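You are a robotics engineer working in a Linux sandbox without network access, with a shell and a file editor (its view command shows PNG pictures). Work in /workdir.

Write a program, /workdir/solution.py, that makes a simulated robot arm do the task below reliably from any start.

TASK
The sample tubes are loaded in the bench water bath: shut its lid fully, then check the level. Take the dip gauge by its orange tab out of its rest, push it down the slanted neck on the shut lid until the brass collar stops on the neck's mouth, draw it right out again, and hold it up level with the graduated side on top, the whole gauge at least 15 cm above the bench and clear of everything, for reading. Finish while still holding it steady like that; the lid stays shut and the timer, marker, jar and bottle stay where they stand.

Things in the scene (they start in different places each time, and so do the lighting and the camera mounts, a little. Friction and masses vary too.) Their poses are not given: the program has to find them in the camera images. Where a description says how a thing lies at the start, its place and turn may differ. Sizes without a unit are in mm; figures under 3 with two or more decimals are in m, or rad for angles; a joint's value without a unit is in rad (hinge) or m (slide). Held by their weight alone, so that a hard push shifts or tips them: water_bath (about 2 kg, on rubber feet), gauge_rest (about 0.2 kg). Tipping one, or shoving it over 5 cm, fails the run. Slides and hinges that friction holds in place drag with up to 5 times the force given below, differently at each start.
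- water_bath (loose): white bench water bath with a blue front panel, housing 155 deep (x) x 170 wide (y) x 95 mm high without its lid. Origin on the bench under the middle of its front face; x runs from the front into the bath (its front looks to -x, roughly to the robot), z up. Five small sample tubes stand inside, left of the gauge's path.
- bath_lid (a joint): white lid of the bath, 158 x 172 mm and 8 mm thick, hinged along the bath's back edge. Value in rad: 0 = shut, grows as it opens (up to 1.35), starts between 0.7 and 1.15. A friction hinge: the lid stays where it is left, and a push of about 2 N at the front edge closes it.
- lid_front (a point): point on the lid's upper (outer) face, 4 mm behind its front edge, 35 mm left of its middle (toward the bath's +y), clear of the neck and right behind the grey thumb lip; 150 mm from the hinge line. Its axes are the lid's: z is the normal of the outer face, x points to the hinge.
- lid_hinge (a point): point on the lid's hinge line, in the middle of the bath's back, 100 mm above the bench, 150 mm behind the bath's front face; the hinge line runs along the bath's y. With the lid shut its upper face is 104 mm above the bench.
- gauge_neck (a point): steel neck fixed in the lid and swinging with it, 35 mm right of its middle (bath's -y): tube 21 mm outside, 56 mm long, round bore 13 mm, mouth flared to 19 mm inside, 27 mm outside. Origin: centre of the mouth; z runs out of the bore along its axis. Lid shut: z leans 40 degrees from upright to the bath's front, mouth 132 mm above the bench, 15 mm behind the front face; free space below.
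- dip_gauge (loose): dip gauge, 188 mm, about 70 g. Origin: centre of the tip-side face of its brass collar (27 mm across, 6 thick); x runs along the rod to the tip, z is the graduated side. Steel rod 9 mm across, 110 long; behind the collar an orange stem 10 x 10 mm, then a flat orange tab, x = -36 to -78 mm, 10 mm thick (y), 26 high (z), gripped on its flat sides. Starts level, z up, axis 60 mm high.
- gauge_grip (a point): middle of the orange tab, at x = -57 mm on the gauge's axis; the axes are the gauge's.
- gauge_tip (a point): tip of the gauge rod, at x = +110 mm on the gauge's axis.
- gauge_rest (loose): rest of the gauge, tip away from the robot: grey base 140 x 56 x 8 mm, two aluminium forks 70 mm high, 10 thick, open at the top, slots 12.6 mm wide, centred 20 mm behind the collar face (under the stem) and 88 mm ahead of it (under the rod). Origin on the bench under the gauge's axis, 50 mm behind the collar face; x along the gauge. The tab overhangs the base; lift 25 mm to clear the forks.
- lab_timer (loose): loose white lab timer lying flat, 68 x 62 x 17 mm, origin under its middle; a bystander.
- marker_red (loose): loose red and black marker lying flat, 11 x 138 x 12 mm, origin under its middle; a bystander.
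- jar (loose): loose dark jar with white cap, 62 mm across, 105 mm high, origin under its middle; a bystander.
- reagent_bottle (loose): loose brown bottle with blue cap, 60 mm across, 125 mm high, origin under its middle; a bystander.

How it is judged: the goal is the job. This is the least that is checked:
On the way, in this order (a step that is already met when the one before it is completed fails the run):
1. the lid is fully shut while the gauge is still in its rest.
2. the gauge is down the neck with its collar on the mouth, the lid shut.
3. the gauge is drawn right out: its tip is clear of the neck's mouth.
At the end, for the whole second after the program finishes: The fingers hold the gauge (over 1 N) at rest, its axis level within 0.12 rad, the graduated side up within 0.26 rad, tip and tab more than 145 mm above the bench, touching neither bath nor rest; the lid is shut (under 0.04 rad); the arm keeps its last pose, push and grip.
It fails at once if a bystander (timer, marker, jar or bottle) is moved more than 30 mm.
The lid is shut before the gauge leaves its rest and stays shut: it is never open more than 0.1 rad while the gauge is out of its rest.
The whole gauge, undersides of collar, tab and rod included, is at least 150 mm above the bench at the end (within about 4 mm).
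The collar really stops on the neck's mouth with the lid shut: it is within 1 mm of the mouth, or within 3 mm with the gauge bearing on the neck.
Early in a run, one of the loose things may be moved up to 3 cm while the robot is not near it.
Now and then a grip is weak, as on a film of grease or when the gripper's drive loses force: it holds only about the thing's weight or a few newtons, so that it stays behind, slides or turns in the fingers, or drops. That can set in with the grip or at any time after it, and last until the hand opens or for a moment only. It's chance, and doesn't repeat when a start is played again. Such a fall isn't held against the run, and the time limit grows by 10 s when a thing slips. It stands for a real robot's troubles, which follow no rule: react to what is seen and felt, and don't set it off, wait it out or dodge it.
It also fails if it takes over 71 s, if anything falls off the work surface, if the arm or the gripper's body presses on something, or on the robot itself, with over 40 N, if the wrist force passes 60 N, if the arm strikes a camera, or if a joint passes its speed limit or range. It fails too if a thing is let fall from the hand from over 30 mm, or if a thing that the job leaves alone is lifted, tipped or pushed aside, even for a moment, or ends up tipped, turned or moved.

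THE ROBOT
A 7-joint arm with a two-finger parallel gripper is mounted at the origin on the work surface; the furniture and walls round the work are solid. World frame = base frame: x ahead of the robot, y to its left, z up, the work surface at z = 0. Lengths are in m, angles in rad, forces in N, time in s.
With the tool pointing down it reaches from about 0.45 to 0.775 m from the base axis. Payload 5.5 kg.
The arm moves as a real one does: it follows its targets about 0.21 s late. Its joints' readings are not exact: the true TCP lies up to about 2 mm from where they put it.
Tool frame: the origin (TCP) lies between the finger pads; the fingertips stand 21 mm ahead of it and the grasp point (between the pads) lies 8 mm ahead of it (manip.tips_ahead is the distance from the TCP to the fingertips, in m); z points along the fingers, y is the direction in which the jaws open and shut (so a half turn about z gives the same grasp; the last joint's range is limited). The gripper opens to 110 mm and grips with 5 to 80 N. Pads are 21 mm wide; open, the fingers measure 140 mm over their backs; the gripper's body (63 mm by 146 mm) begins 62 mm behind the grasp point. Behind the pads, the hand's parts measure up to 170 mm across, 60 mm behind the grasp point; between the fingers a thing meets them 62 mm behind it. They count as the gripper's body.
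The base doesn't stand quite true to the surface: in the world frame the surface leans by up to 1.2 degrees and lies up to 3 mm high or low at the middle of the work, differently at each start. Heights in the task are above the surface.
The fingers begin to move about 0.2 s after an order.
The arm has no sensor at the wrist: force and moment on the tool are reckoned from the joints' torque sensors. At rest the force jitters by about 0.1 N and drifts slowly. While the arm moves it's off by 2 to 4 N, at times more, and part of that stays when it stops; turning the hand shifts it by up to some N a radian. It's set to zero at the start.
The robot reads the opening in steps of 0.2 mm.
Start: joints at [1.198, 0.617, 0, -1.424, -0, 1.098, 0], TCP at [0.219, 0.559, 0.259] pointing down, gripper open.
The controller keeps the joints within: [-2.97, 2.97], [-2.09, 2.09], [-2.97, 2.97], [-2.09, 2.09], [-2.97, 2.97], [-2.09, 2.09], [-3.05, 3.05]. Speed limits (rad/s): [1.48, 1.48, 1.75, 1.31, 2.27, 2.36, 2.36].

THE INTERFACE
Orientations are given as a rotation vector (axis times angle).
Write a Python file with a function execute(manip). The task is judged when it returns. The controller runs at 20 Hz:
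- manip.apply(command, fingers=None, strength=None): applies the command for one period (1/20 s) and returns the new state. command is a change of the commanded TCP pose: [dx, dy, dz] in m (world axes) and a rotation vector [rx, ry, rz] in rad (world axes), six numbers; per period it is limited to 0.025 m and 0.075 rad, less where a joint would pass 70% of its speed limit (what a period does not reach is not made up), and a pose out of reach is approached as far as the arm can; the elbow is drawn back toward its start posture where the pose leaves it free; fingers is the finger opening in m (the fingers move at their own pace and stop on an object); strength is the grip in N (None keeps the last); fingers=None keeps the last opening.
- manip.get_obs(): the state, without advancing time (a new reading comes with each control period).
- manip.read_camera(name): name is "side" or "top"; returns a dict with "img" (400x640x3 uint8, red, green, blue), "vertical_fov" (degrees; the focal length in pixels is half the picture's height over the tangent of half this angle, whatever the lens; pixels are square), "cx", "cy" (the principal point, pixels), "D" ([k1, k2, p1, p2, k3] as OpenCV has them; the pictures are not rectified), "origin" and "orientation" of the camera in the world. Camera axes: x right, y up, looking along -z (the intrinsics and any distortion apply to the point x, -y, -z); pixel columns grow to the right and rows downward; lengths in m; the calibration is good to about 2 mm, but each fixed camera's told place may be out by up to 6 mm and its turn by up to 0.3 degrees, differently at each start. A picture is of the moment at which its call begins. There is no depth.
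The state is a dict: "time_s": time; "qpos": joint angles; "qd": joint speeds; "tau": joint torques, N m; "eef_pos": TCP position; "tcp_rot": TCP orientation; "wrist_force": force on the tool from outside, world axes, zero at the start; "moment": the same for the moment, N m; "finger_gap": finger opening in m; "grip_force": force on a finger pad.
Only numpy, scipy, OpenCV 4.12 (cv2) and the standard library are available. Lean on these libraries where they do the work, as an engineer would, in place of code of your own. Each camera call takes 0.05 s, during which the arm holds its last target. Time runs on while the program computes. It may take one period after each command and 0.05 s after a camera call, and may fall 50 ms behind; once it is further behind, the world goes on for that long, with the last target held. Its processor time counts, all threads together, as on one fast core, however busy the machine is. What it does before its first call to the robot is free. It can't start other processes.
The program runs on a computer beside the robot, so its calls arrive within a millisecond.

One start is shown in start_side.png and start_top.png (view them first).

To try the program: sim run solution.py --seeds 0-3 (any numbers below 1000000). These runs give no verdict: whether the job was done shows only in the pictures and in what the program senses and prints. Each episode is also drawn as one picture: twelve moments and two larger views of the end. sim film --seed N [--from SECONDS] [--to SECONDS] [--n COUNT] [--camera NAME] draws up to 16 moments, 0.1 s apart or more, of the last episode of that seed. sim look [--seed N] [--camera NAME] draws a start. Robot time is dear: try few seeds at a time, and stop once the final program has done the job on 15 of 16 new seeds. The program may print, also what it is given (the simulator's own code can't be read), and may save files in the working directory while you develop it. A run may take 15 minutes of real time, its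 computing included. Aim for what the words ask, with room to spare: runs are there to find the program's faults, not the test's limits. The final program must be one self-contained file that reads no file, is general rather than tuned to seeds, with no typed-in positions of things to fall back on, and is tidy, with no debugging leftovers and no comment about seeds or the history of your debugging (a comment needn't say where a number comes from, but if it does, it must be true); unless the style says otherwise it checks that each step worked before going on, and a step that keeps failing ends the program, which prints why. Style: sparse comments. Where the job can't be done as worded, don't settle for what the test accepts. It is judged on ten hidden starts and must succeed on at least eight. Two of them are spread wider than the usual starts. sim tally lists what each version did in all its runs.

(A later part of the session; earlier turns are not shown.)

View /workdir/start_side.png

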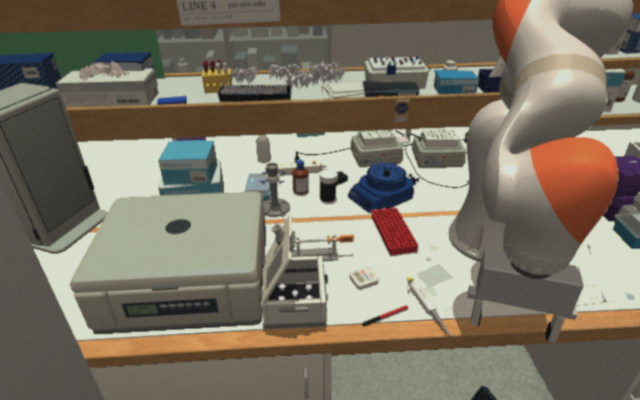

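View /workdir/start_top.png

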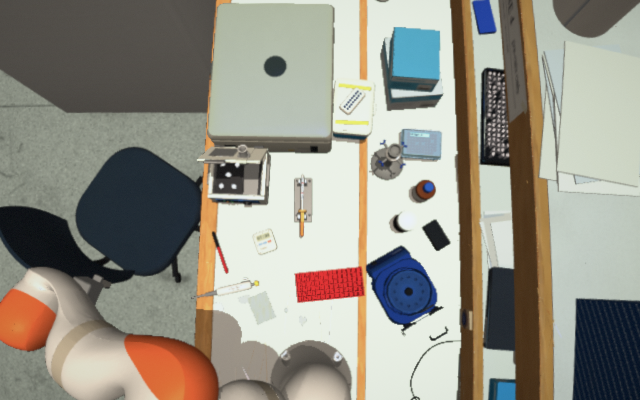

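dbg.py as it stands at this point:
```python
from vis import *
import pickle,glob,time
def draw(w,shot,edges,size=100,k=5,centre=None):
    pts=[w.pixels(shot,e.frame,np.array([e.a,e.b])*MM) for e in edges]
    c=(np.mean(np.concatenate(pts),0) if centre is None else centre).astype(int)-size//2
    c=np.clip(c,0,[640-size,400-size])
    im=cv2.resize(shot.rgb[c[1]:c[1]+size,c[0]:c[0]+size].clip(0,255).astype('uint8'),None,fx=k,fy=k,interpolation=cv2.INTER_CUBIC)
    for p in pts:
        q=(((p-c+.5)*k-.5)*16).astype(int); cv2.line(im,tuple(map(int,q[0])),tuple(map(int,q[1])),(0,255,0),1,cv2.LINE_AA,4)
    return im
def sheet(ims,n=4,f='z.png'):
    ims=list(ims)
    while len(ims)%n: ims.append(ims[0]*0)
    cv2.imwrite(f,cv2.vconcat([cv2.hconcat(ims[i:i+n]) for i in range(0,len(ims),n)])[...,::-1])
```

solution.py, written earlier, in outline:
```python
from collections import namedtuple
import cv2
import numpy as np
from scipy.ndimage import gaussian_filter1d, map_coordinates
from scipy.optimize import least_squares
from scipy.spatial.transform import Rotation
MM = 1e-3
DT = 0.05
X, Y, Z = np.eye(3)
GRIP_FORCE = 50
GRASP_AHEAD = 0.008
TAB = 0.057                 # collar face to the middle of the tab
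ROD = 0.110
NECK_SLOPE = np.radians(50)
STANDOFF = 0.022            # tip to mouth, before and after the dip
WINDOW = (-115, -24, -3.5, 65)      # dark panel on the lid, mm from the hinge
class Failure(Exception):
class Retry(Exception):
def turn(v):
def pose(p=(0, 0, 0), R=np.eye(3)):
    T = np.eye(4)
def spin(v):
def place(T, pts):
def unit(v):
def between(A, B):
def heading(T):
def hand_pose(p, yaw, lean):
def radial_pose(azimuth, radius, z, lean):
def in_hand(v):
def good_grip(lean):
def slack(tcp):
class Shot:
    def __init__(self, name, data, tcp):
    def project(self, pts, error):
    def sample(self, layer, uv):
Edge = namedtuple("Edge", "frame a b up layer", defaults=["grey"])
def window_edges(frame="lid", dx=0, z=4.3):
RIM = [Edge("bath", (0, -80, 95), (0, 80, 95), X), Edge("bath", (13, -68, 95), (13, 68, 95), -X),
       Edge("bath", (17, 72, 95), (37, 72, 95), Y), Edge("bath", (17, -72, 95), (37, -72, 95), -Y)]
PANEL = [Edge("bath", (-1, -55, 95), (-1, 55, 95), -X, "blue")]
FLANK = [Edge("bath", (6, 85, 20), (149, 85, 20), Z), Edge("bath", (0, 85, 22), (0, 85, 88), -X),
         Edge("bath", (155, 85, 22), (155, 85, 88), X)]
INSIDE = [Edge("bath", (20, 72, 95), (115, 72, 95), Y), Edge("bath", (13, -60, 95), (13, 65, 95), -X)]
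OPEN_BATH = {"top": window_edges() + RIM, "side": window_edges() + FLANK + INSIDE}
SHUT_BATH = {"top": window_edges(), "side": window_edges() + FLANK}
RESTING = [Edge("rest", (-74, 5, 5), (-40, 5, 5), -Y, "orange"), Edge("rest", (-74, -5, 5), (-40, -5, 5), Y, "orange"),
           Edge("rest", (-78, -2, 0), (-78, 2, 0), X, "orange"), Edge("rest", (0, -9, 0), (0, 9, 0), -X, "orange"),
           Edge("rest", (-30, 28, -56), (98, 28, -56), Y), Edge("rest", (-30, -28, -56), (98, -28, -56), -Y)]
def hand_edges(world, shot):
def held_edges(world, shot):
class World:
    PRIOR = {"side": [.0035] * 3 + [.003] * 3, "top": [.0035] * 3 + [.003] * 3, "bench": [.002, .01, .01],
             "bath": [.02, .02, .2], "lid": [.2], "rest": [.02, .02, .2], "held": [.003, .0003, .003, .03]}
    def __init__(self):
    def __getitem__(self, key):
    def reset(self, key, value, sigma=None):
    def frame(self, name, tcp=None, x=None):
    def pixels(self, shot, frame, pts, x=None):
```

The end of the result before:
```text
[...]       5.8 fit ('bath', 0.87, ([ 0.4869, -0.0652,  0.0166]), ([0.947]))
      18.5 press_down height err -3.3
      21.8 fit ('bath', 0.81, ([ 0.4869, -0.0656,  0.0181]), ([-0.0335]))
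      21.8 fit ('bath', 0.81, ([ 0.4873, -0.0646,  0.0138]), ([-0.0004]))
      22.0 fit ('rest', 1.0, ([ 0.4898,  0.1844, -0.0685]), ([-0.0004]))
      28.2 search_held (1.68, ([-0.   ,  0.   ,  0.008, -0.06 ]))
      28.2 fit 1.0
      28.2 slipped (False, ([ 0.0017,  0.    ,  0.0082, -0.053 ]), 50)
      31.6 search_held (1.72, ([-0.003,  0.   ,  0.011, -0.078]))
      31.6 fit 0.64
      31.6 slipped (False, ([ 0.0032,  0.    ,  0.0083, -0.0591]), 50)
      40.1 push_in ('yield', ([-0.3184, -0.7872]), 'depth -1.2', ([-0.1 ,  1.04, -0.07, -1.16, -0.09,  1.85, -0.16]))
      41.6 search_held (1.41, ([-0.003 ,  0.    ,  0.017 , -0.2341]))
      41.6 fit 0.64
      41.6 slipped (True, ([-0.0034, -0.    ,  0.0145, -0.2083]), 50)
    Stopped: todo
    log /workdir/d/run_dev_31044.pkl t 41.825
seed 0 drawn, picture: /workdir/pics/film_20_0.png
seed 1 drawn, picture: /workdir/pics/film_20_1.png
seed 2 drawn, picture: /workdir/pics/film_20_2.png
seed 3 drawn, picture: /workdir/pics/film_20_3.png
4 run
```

```bash
cd /workdir; cat > dbg.py <<'E'
from solution import *
import pickle,glob,time,sys
np.set_printoptions(precision=4,suppress=True,linewidth=200)
def crop(shot,c,size=100,k=5,lines=(),txt=''):
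    c=np.clip(np.array(c).astype(int)-size//2,0,[640-size,400-size])
    im=cv2.resize((shot.rgb[c[1]:c[1]+size,c[0]:c[0]+size]*215).clip(0,255).astype('uint8'),None,fx=k,fy=k,interpolation=cv2.INTER_CUBIC)
    for p in lines:
        q=(((p-c+.5)*k-.5)*16).astype(int); cv2.line(im,tuple(map(int,q[0])),tuple(map(int,q[1])),(0,255,0),1,cv2.LINE_AA,4)
    cv2.putText(im,txt,(5,20),0,.6,(255,0,255),2)
    return im
def sheet(ims,n=4,f='z.png'):
    ims=list(ims)
    while len(ims)%n: ims.append(ims[0]*0)
    cv2.imwrite(f,cv2.vconcat([cv2.hconcat(ims[i:i+n]) for i in range(0,len(ims),n)])[...,::-1])
def load(k):
    log=pickle.load(open(glob.glob('d/run_dev_%s*'%k)[0],'rb'))
    sh=[]
    for e in log:
        if e[0]=='c':
            s=Shot(e[1],e[2],pose(e[3]['eef_pos'],turn(e[3]['tcp_rot'])));s.t=e[3]['time_s'];sh.append(s)
    return log,sh
E
cat > t7.py <<'E'
from dbg import *
w=World();ims=[]
for k in sys.argv[1:]:
    log,sh=load(k)
    for s in sh[:-2]:
        if s.name=='side' and s.t>22.5 and s.tcp[1,3]<.38: ims.append(crop(s,w.pixels(s,'hand',np.array([[-.05,0,0]]))[0],96,5,txt='%s %.1f'%(k,s.t)))
sheet(ims)
E
python3 t7.py 33885 31919 31044; sim film --seed 1 --from 20.8 --to 22.7 --n 6
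```

View /workdir/z.png

View /workdir/pics/film_20_1.png

```text
picture: /workdir/pics/part_0_1.png
```

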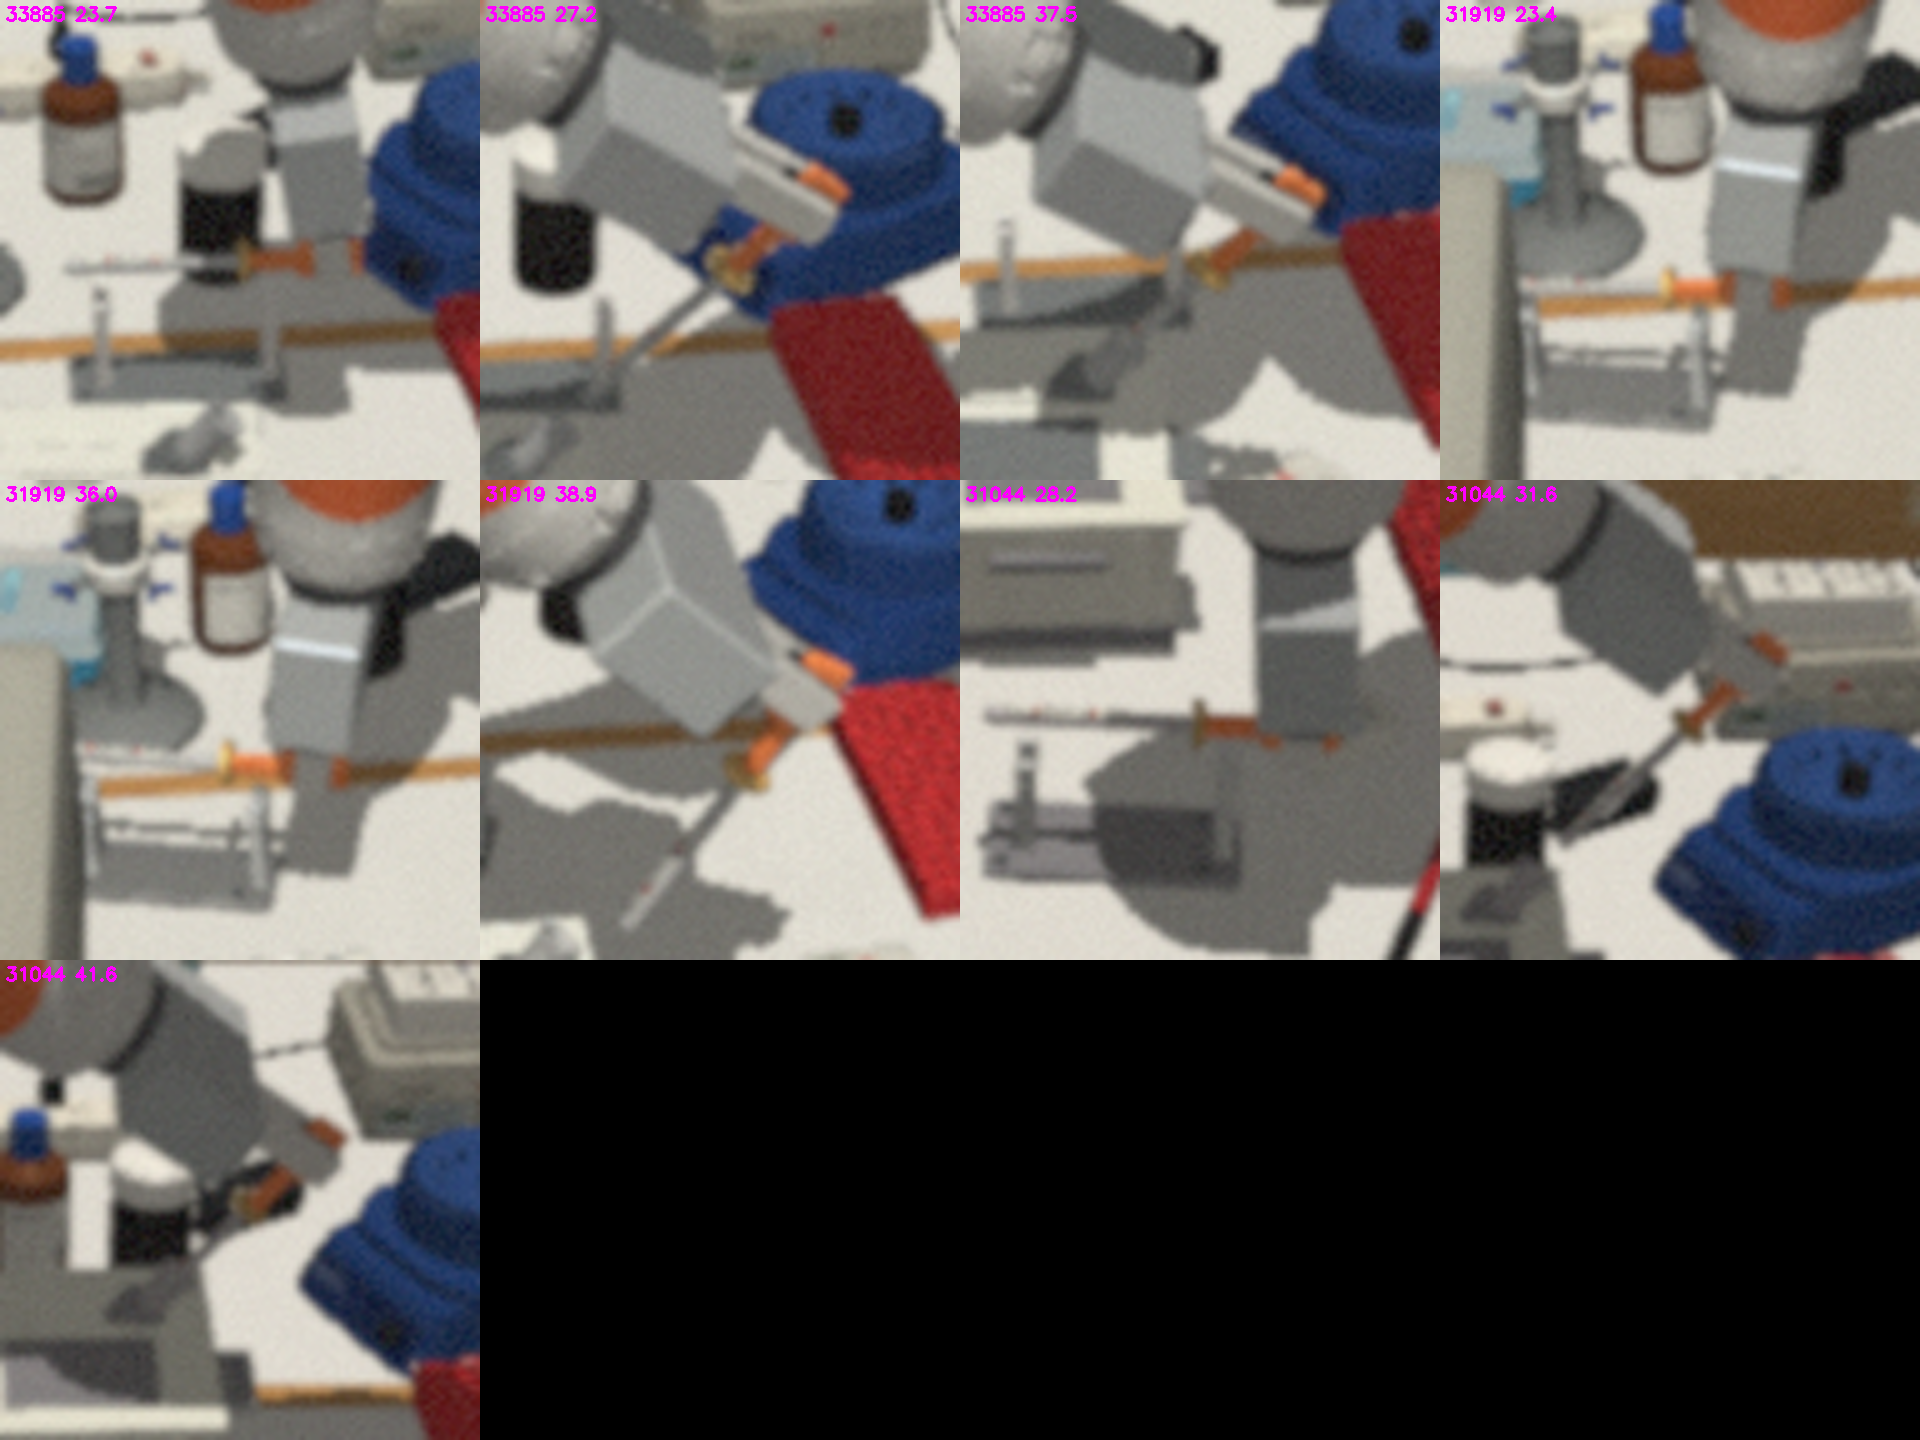

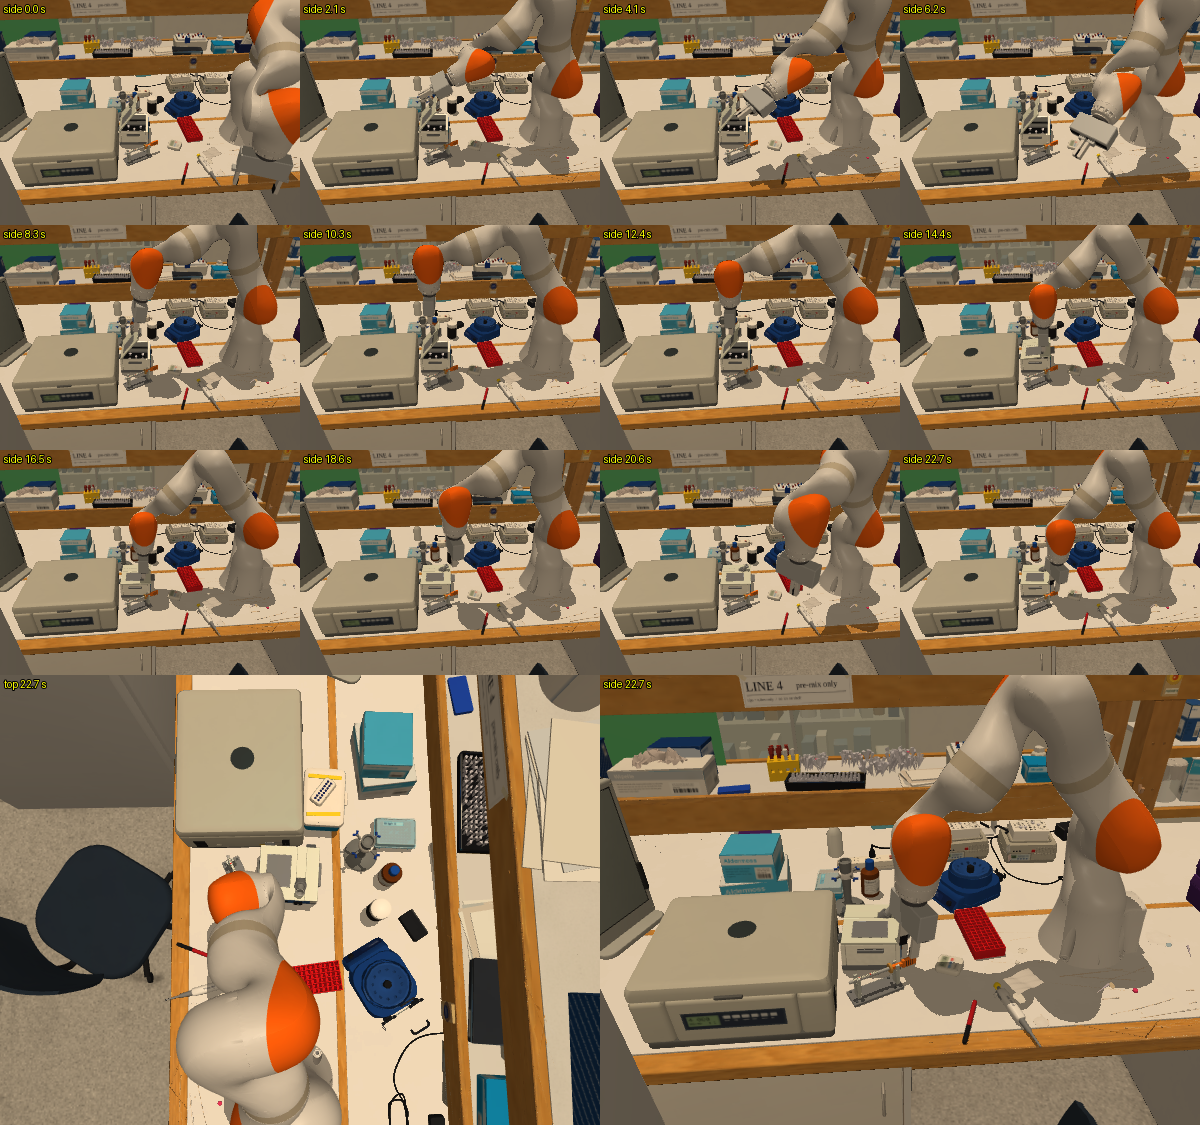

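```bash
cd /workdir; cat > t8.py <<'E'
from dbg import *
import solution as S
from multiprocessing import Pool
sets=[]
for f in sorted(glob.glob('d/cap*')):
    o,fr=pickle.load(open(f,'rb')); sets.append([[Shot(n,fr[0][n],np.eye(4)) for n in('side','top')],False])
for k in('33885','31919','31044'):
    log,sh=load(k); P=[(a,b) for a,b in zip(sh,sh[1:]) if a.name=='side' and b.name=='top' and b.t-a.t<.1]
    sets+=[[P[0],False],[P[1],True]]
for s in sets:
    w=World();top=s[0][1];yaws=np.arange(-.4,.41,.04)
    where=w.scan(top,window_edges('bath',150,104)+PANEL if s[1] else RIM+PANEL,yaws)[1];w.reset('bath',where);o=[]
    for a in np.arange(0,1.3,.03): w.reset('lid',a);o.append((w.contrast(top,window_edges())[0],a))
    w.reset('lid',0 if s[1] else max(o)[1],[.001] if s[1] else None);s.append(w.cov.copy())
    M=SHUT_BATH if s[1] else OPEN_BATH
    w.fit([(x,M[x.name]) for x in s[0]],(5,3,1.5));s.append(w.x.copy())
def model(p,shut):
    x0,x1,y0,y1,wz,wall,wy,pl,f0,f1,r0,lz=p
    W=[Edge('lid',(x0,y0+4,wz),(x0,y1-4,wz),-X),Edge('lid',(x1,y0+4,wz),(x1,y1-4,wz),X),Edge('lid',(x0+4,y0,wz),(x1-4,y0,wz),-Y),Edge('lid',(x0+4,y1,wz),(x1-4,y1,wz),Y)]
    R=[Edge("bath",(r0,-80,95),(r0,80,95),X),Edge("bath",(wall,-68,95),(wall,68,95),-X),Edge("bath",(17,wy,95),(37,wy,95),Y),Edge("bath",(17,-wy,95),(37,-wy,95),-Y)]
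    F=[Edge("bath",(6,85,pl),(149,85,pl),Z),Edge("bath",(f0,85,22),(f0,85,88),-X),Edge("bath",(f1,85,22),(f1,85,88),X)]
    I=[Edge("bath",(20,wy,95),(115,wy,95),Y),Edge("bath",(wall,-60,95),(wall,65,95),-X)]
    return {'top':W if shut else W+R,'side':W+F if shut else W+F+I}
p0=np.array([-115,-24,-3.5,65,4.3,13,72,20,0,155,0,0.]);sp=np.array([3,3,3,3,.5,2,2,5,.5,1,.2,1])
p=p0.copy()
for it in range(2):
    H=np.diag(1/sp**2);g=H@(p0-p);allr=[]
    for views,shut,cov,x in sets:
        w=World();w.x=x.copy();M=model(p,shut);rows=[];Js=[];r=[]
        for s in views:
            for ei,e in enumerate(M[s.name]):
                for row in w.measure(s,e,1.5)[0]:
                    row=np.array(row);f=lambda P,xx:((w.pixels(s,e.frame,P[None],xx)[0]-row[3:5])@row[5:])
                    r0=f(row[:3],x);u=np.linalg.norm(row[:3]*1e3-e.a)/np.linalg.norm(np.subtract(e.b,e.a))
                    jx=[(f(row[:3],x+1e-5*d)-r0)/1e-5 for d in np.eye(len(x))];jp=[]
                    for d in np.eye(len(p)):
                        e2=model(p+.1*d,shut)[s.name][ei];jp.append((f(row[:3]+MM*((np.subtract(e2.a,e.a))*(1-u)+np.subtract(e2.b,e.b)*u),x)-r0)/.1)
                    wt=1/.3/np.sqrt(1+(r0/.4)**2);Js.append(np.r_[jx,jp]*wt);r.append(r0*wt);allr.append((s.name,shut,ei,r0))
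        J=np.array(Js);r=np.array(r);Jx,Jp=J[:,:len(x)],J[:,len(x):]
        m=x.copy();m[:15]=0;r=r+Jx@(m-x);Si=np.linalg.inv(np.eye(len(r))+Jx@cov@Jx.T)
        H+=Jp.T@Si@Jp;g-=Jp.T@Si@r
    p=p+np.linalg.solve(H,g);print(p.round(2),np.sqrt(np.diag(np.linalg.inv(H))).round(2))
    for s in sets:
        w=World();w.x=s[3].copy();w.x[:15]=0;w.cov=s[2].copy();M=model(p,s[1]);w.fit([(x,M[x.name]) for x in s[0]],(5,3,1.5));s[3]=w.x.copy()
for key in sorted({a[:3] for a in allr}):
    v=np.array([a[3] for a in allr if a[:3]==key]);print(key,len(v),'%.2f %.2f'%(np.median(v),v.std()))
ims=[]
for views,shut,cov,x in sets:
    if shut:
        w=World();w.x=x;M=model(p,shut);print(w['bench'])
        for s in views:
            L=[w.pixels(s,e.frame,np.array([e.a,e.b])*MM) for e in M[s.name]]
            ring=w.pixels(s,'neck',np.array([[0,.0135*np.cos(t),.0135*np.sin(t)] for t in np.linspace(0,6.283,13)]));L+=[ring[i:i+2] for i in range(0,12,2)]
            ims.append(crop(s,w.pixels(s,'bath',np.array([[.07,0,.09]]))[0],100,6,L))
sheet(ims[::2]+ims[1::2],3)
E
OMP_NUM_THREADS=1 python3 t8.py
```

View /workdir/z.png

```text
[-116.18  -22.91   -4.43   65.1     4.53   13.44   72.2    23.33   -0.17  156.02   -0.07    0.  ] [0.44 0.42 0.31 0.32 0.29 0.24 0.2  0.46 0.31 0.34 0.18 1.  ]
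[-116.55  -23.     -4.79   64.87    4.73   13.48   72.29   24.33   -0.28  156.4    -0.08    0.  ] [0.38 0.38 0.28 0.3  0.26 0.23 0.2  0.37 0.28 0.32 0.18 1.  ]
('side', False, 0) 19 -0.10 0.14
('side', False, 1) 19 0.01 0.16
('side', False, 2) 33 0.02 0.08
('side', False, 3) 36 0.05 0.15
('side', False, 4) 44 -0.15 0.22
('side', False, 5) 21 -0.12 0.44
('side', False, 6) 20 -0.24 0.49
('side', False, 7) 41 -0.27 0.62
('side', False, 8) 39 0.06 0.15
('side', True, 0) 5 -0.09 0.08
('side', True, 1) 5 0.01 0.14
('side', True, 2) 11 0.18 0.06
('side', True, 3) 11 0.08 0.13
('side', True, 4) 12 -0.06 0.15
('side', True, 5) 4 -0.15 0.08
('side', True, 6) 6 -0.30 0.42
('top', False, 0) 23 0.01 0.13
('top', False, 1) 22 -0.11 0.13
('top', False, 2) 17 -0.11 0.07
('top', False, 3) 17 -0.07 0.11
('top', False, 4) 44 0.03 0.14
('top', False, 5) 44 -0.01 0.13
('top', False, 6) 11 -0.13 0.12
('top', False, 7) 11 0.03 0.12
('top', True, 0) 6 0.00 0.19
('top', True, 1) 6 0.01 0.14
('top', True, 2) 9 -0.15 0.17
('top', True, 3) 9 -0.12 0.15
[-0.      0.0071 -0.0003]
[-0.0006  0.0068 -0.0014]
[ 0.      0.0008 -0.0092]
```

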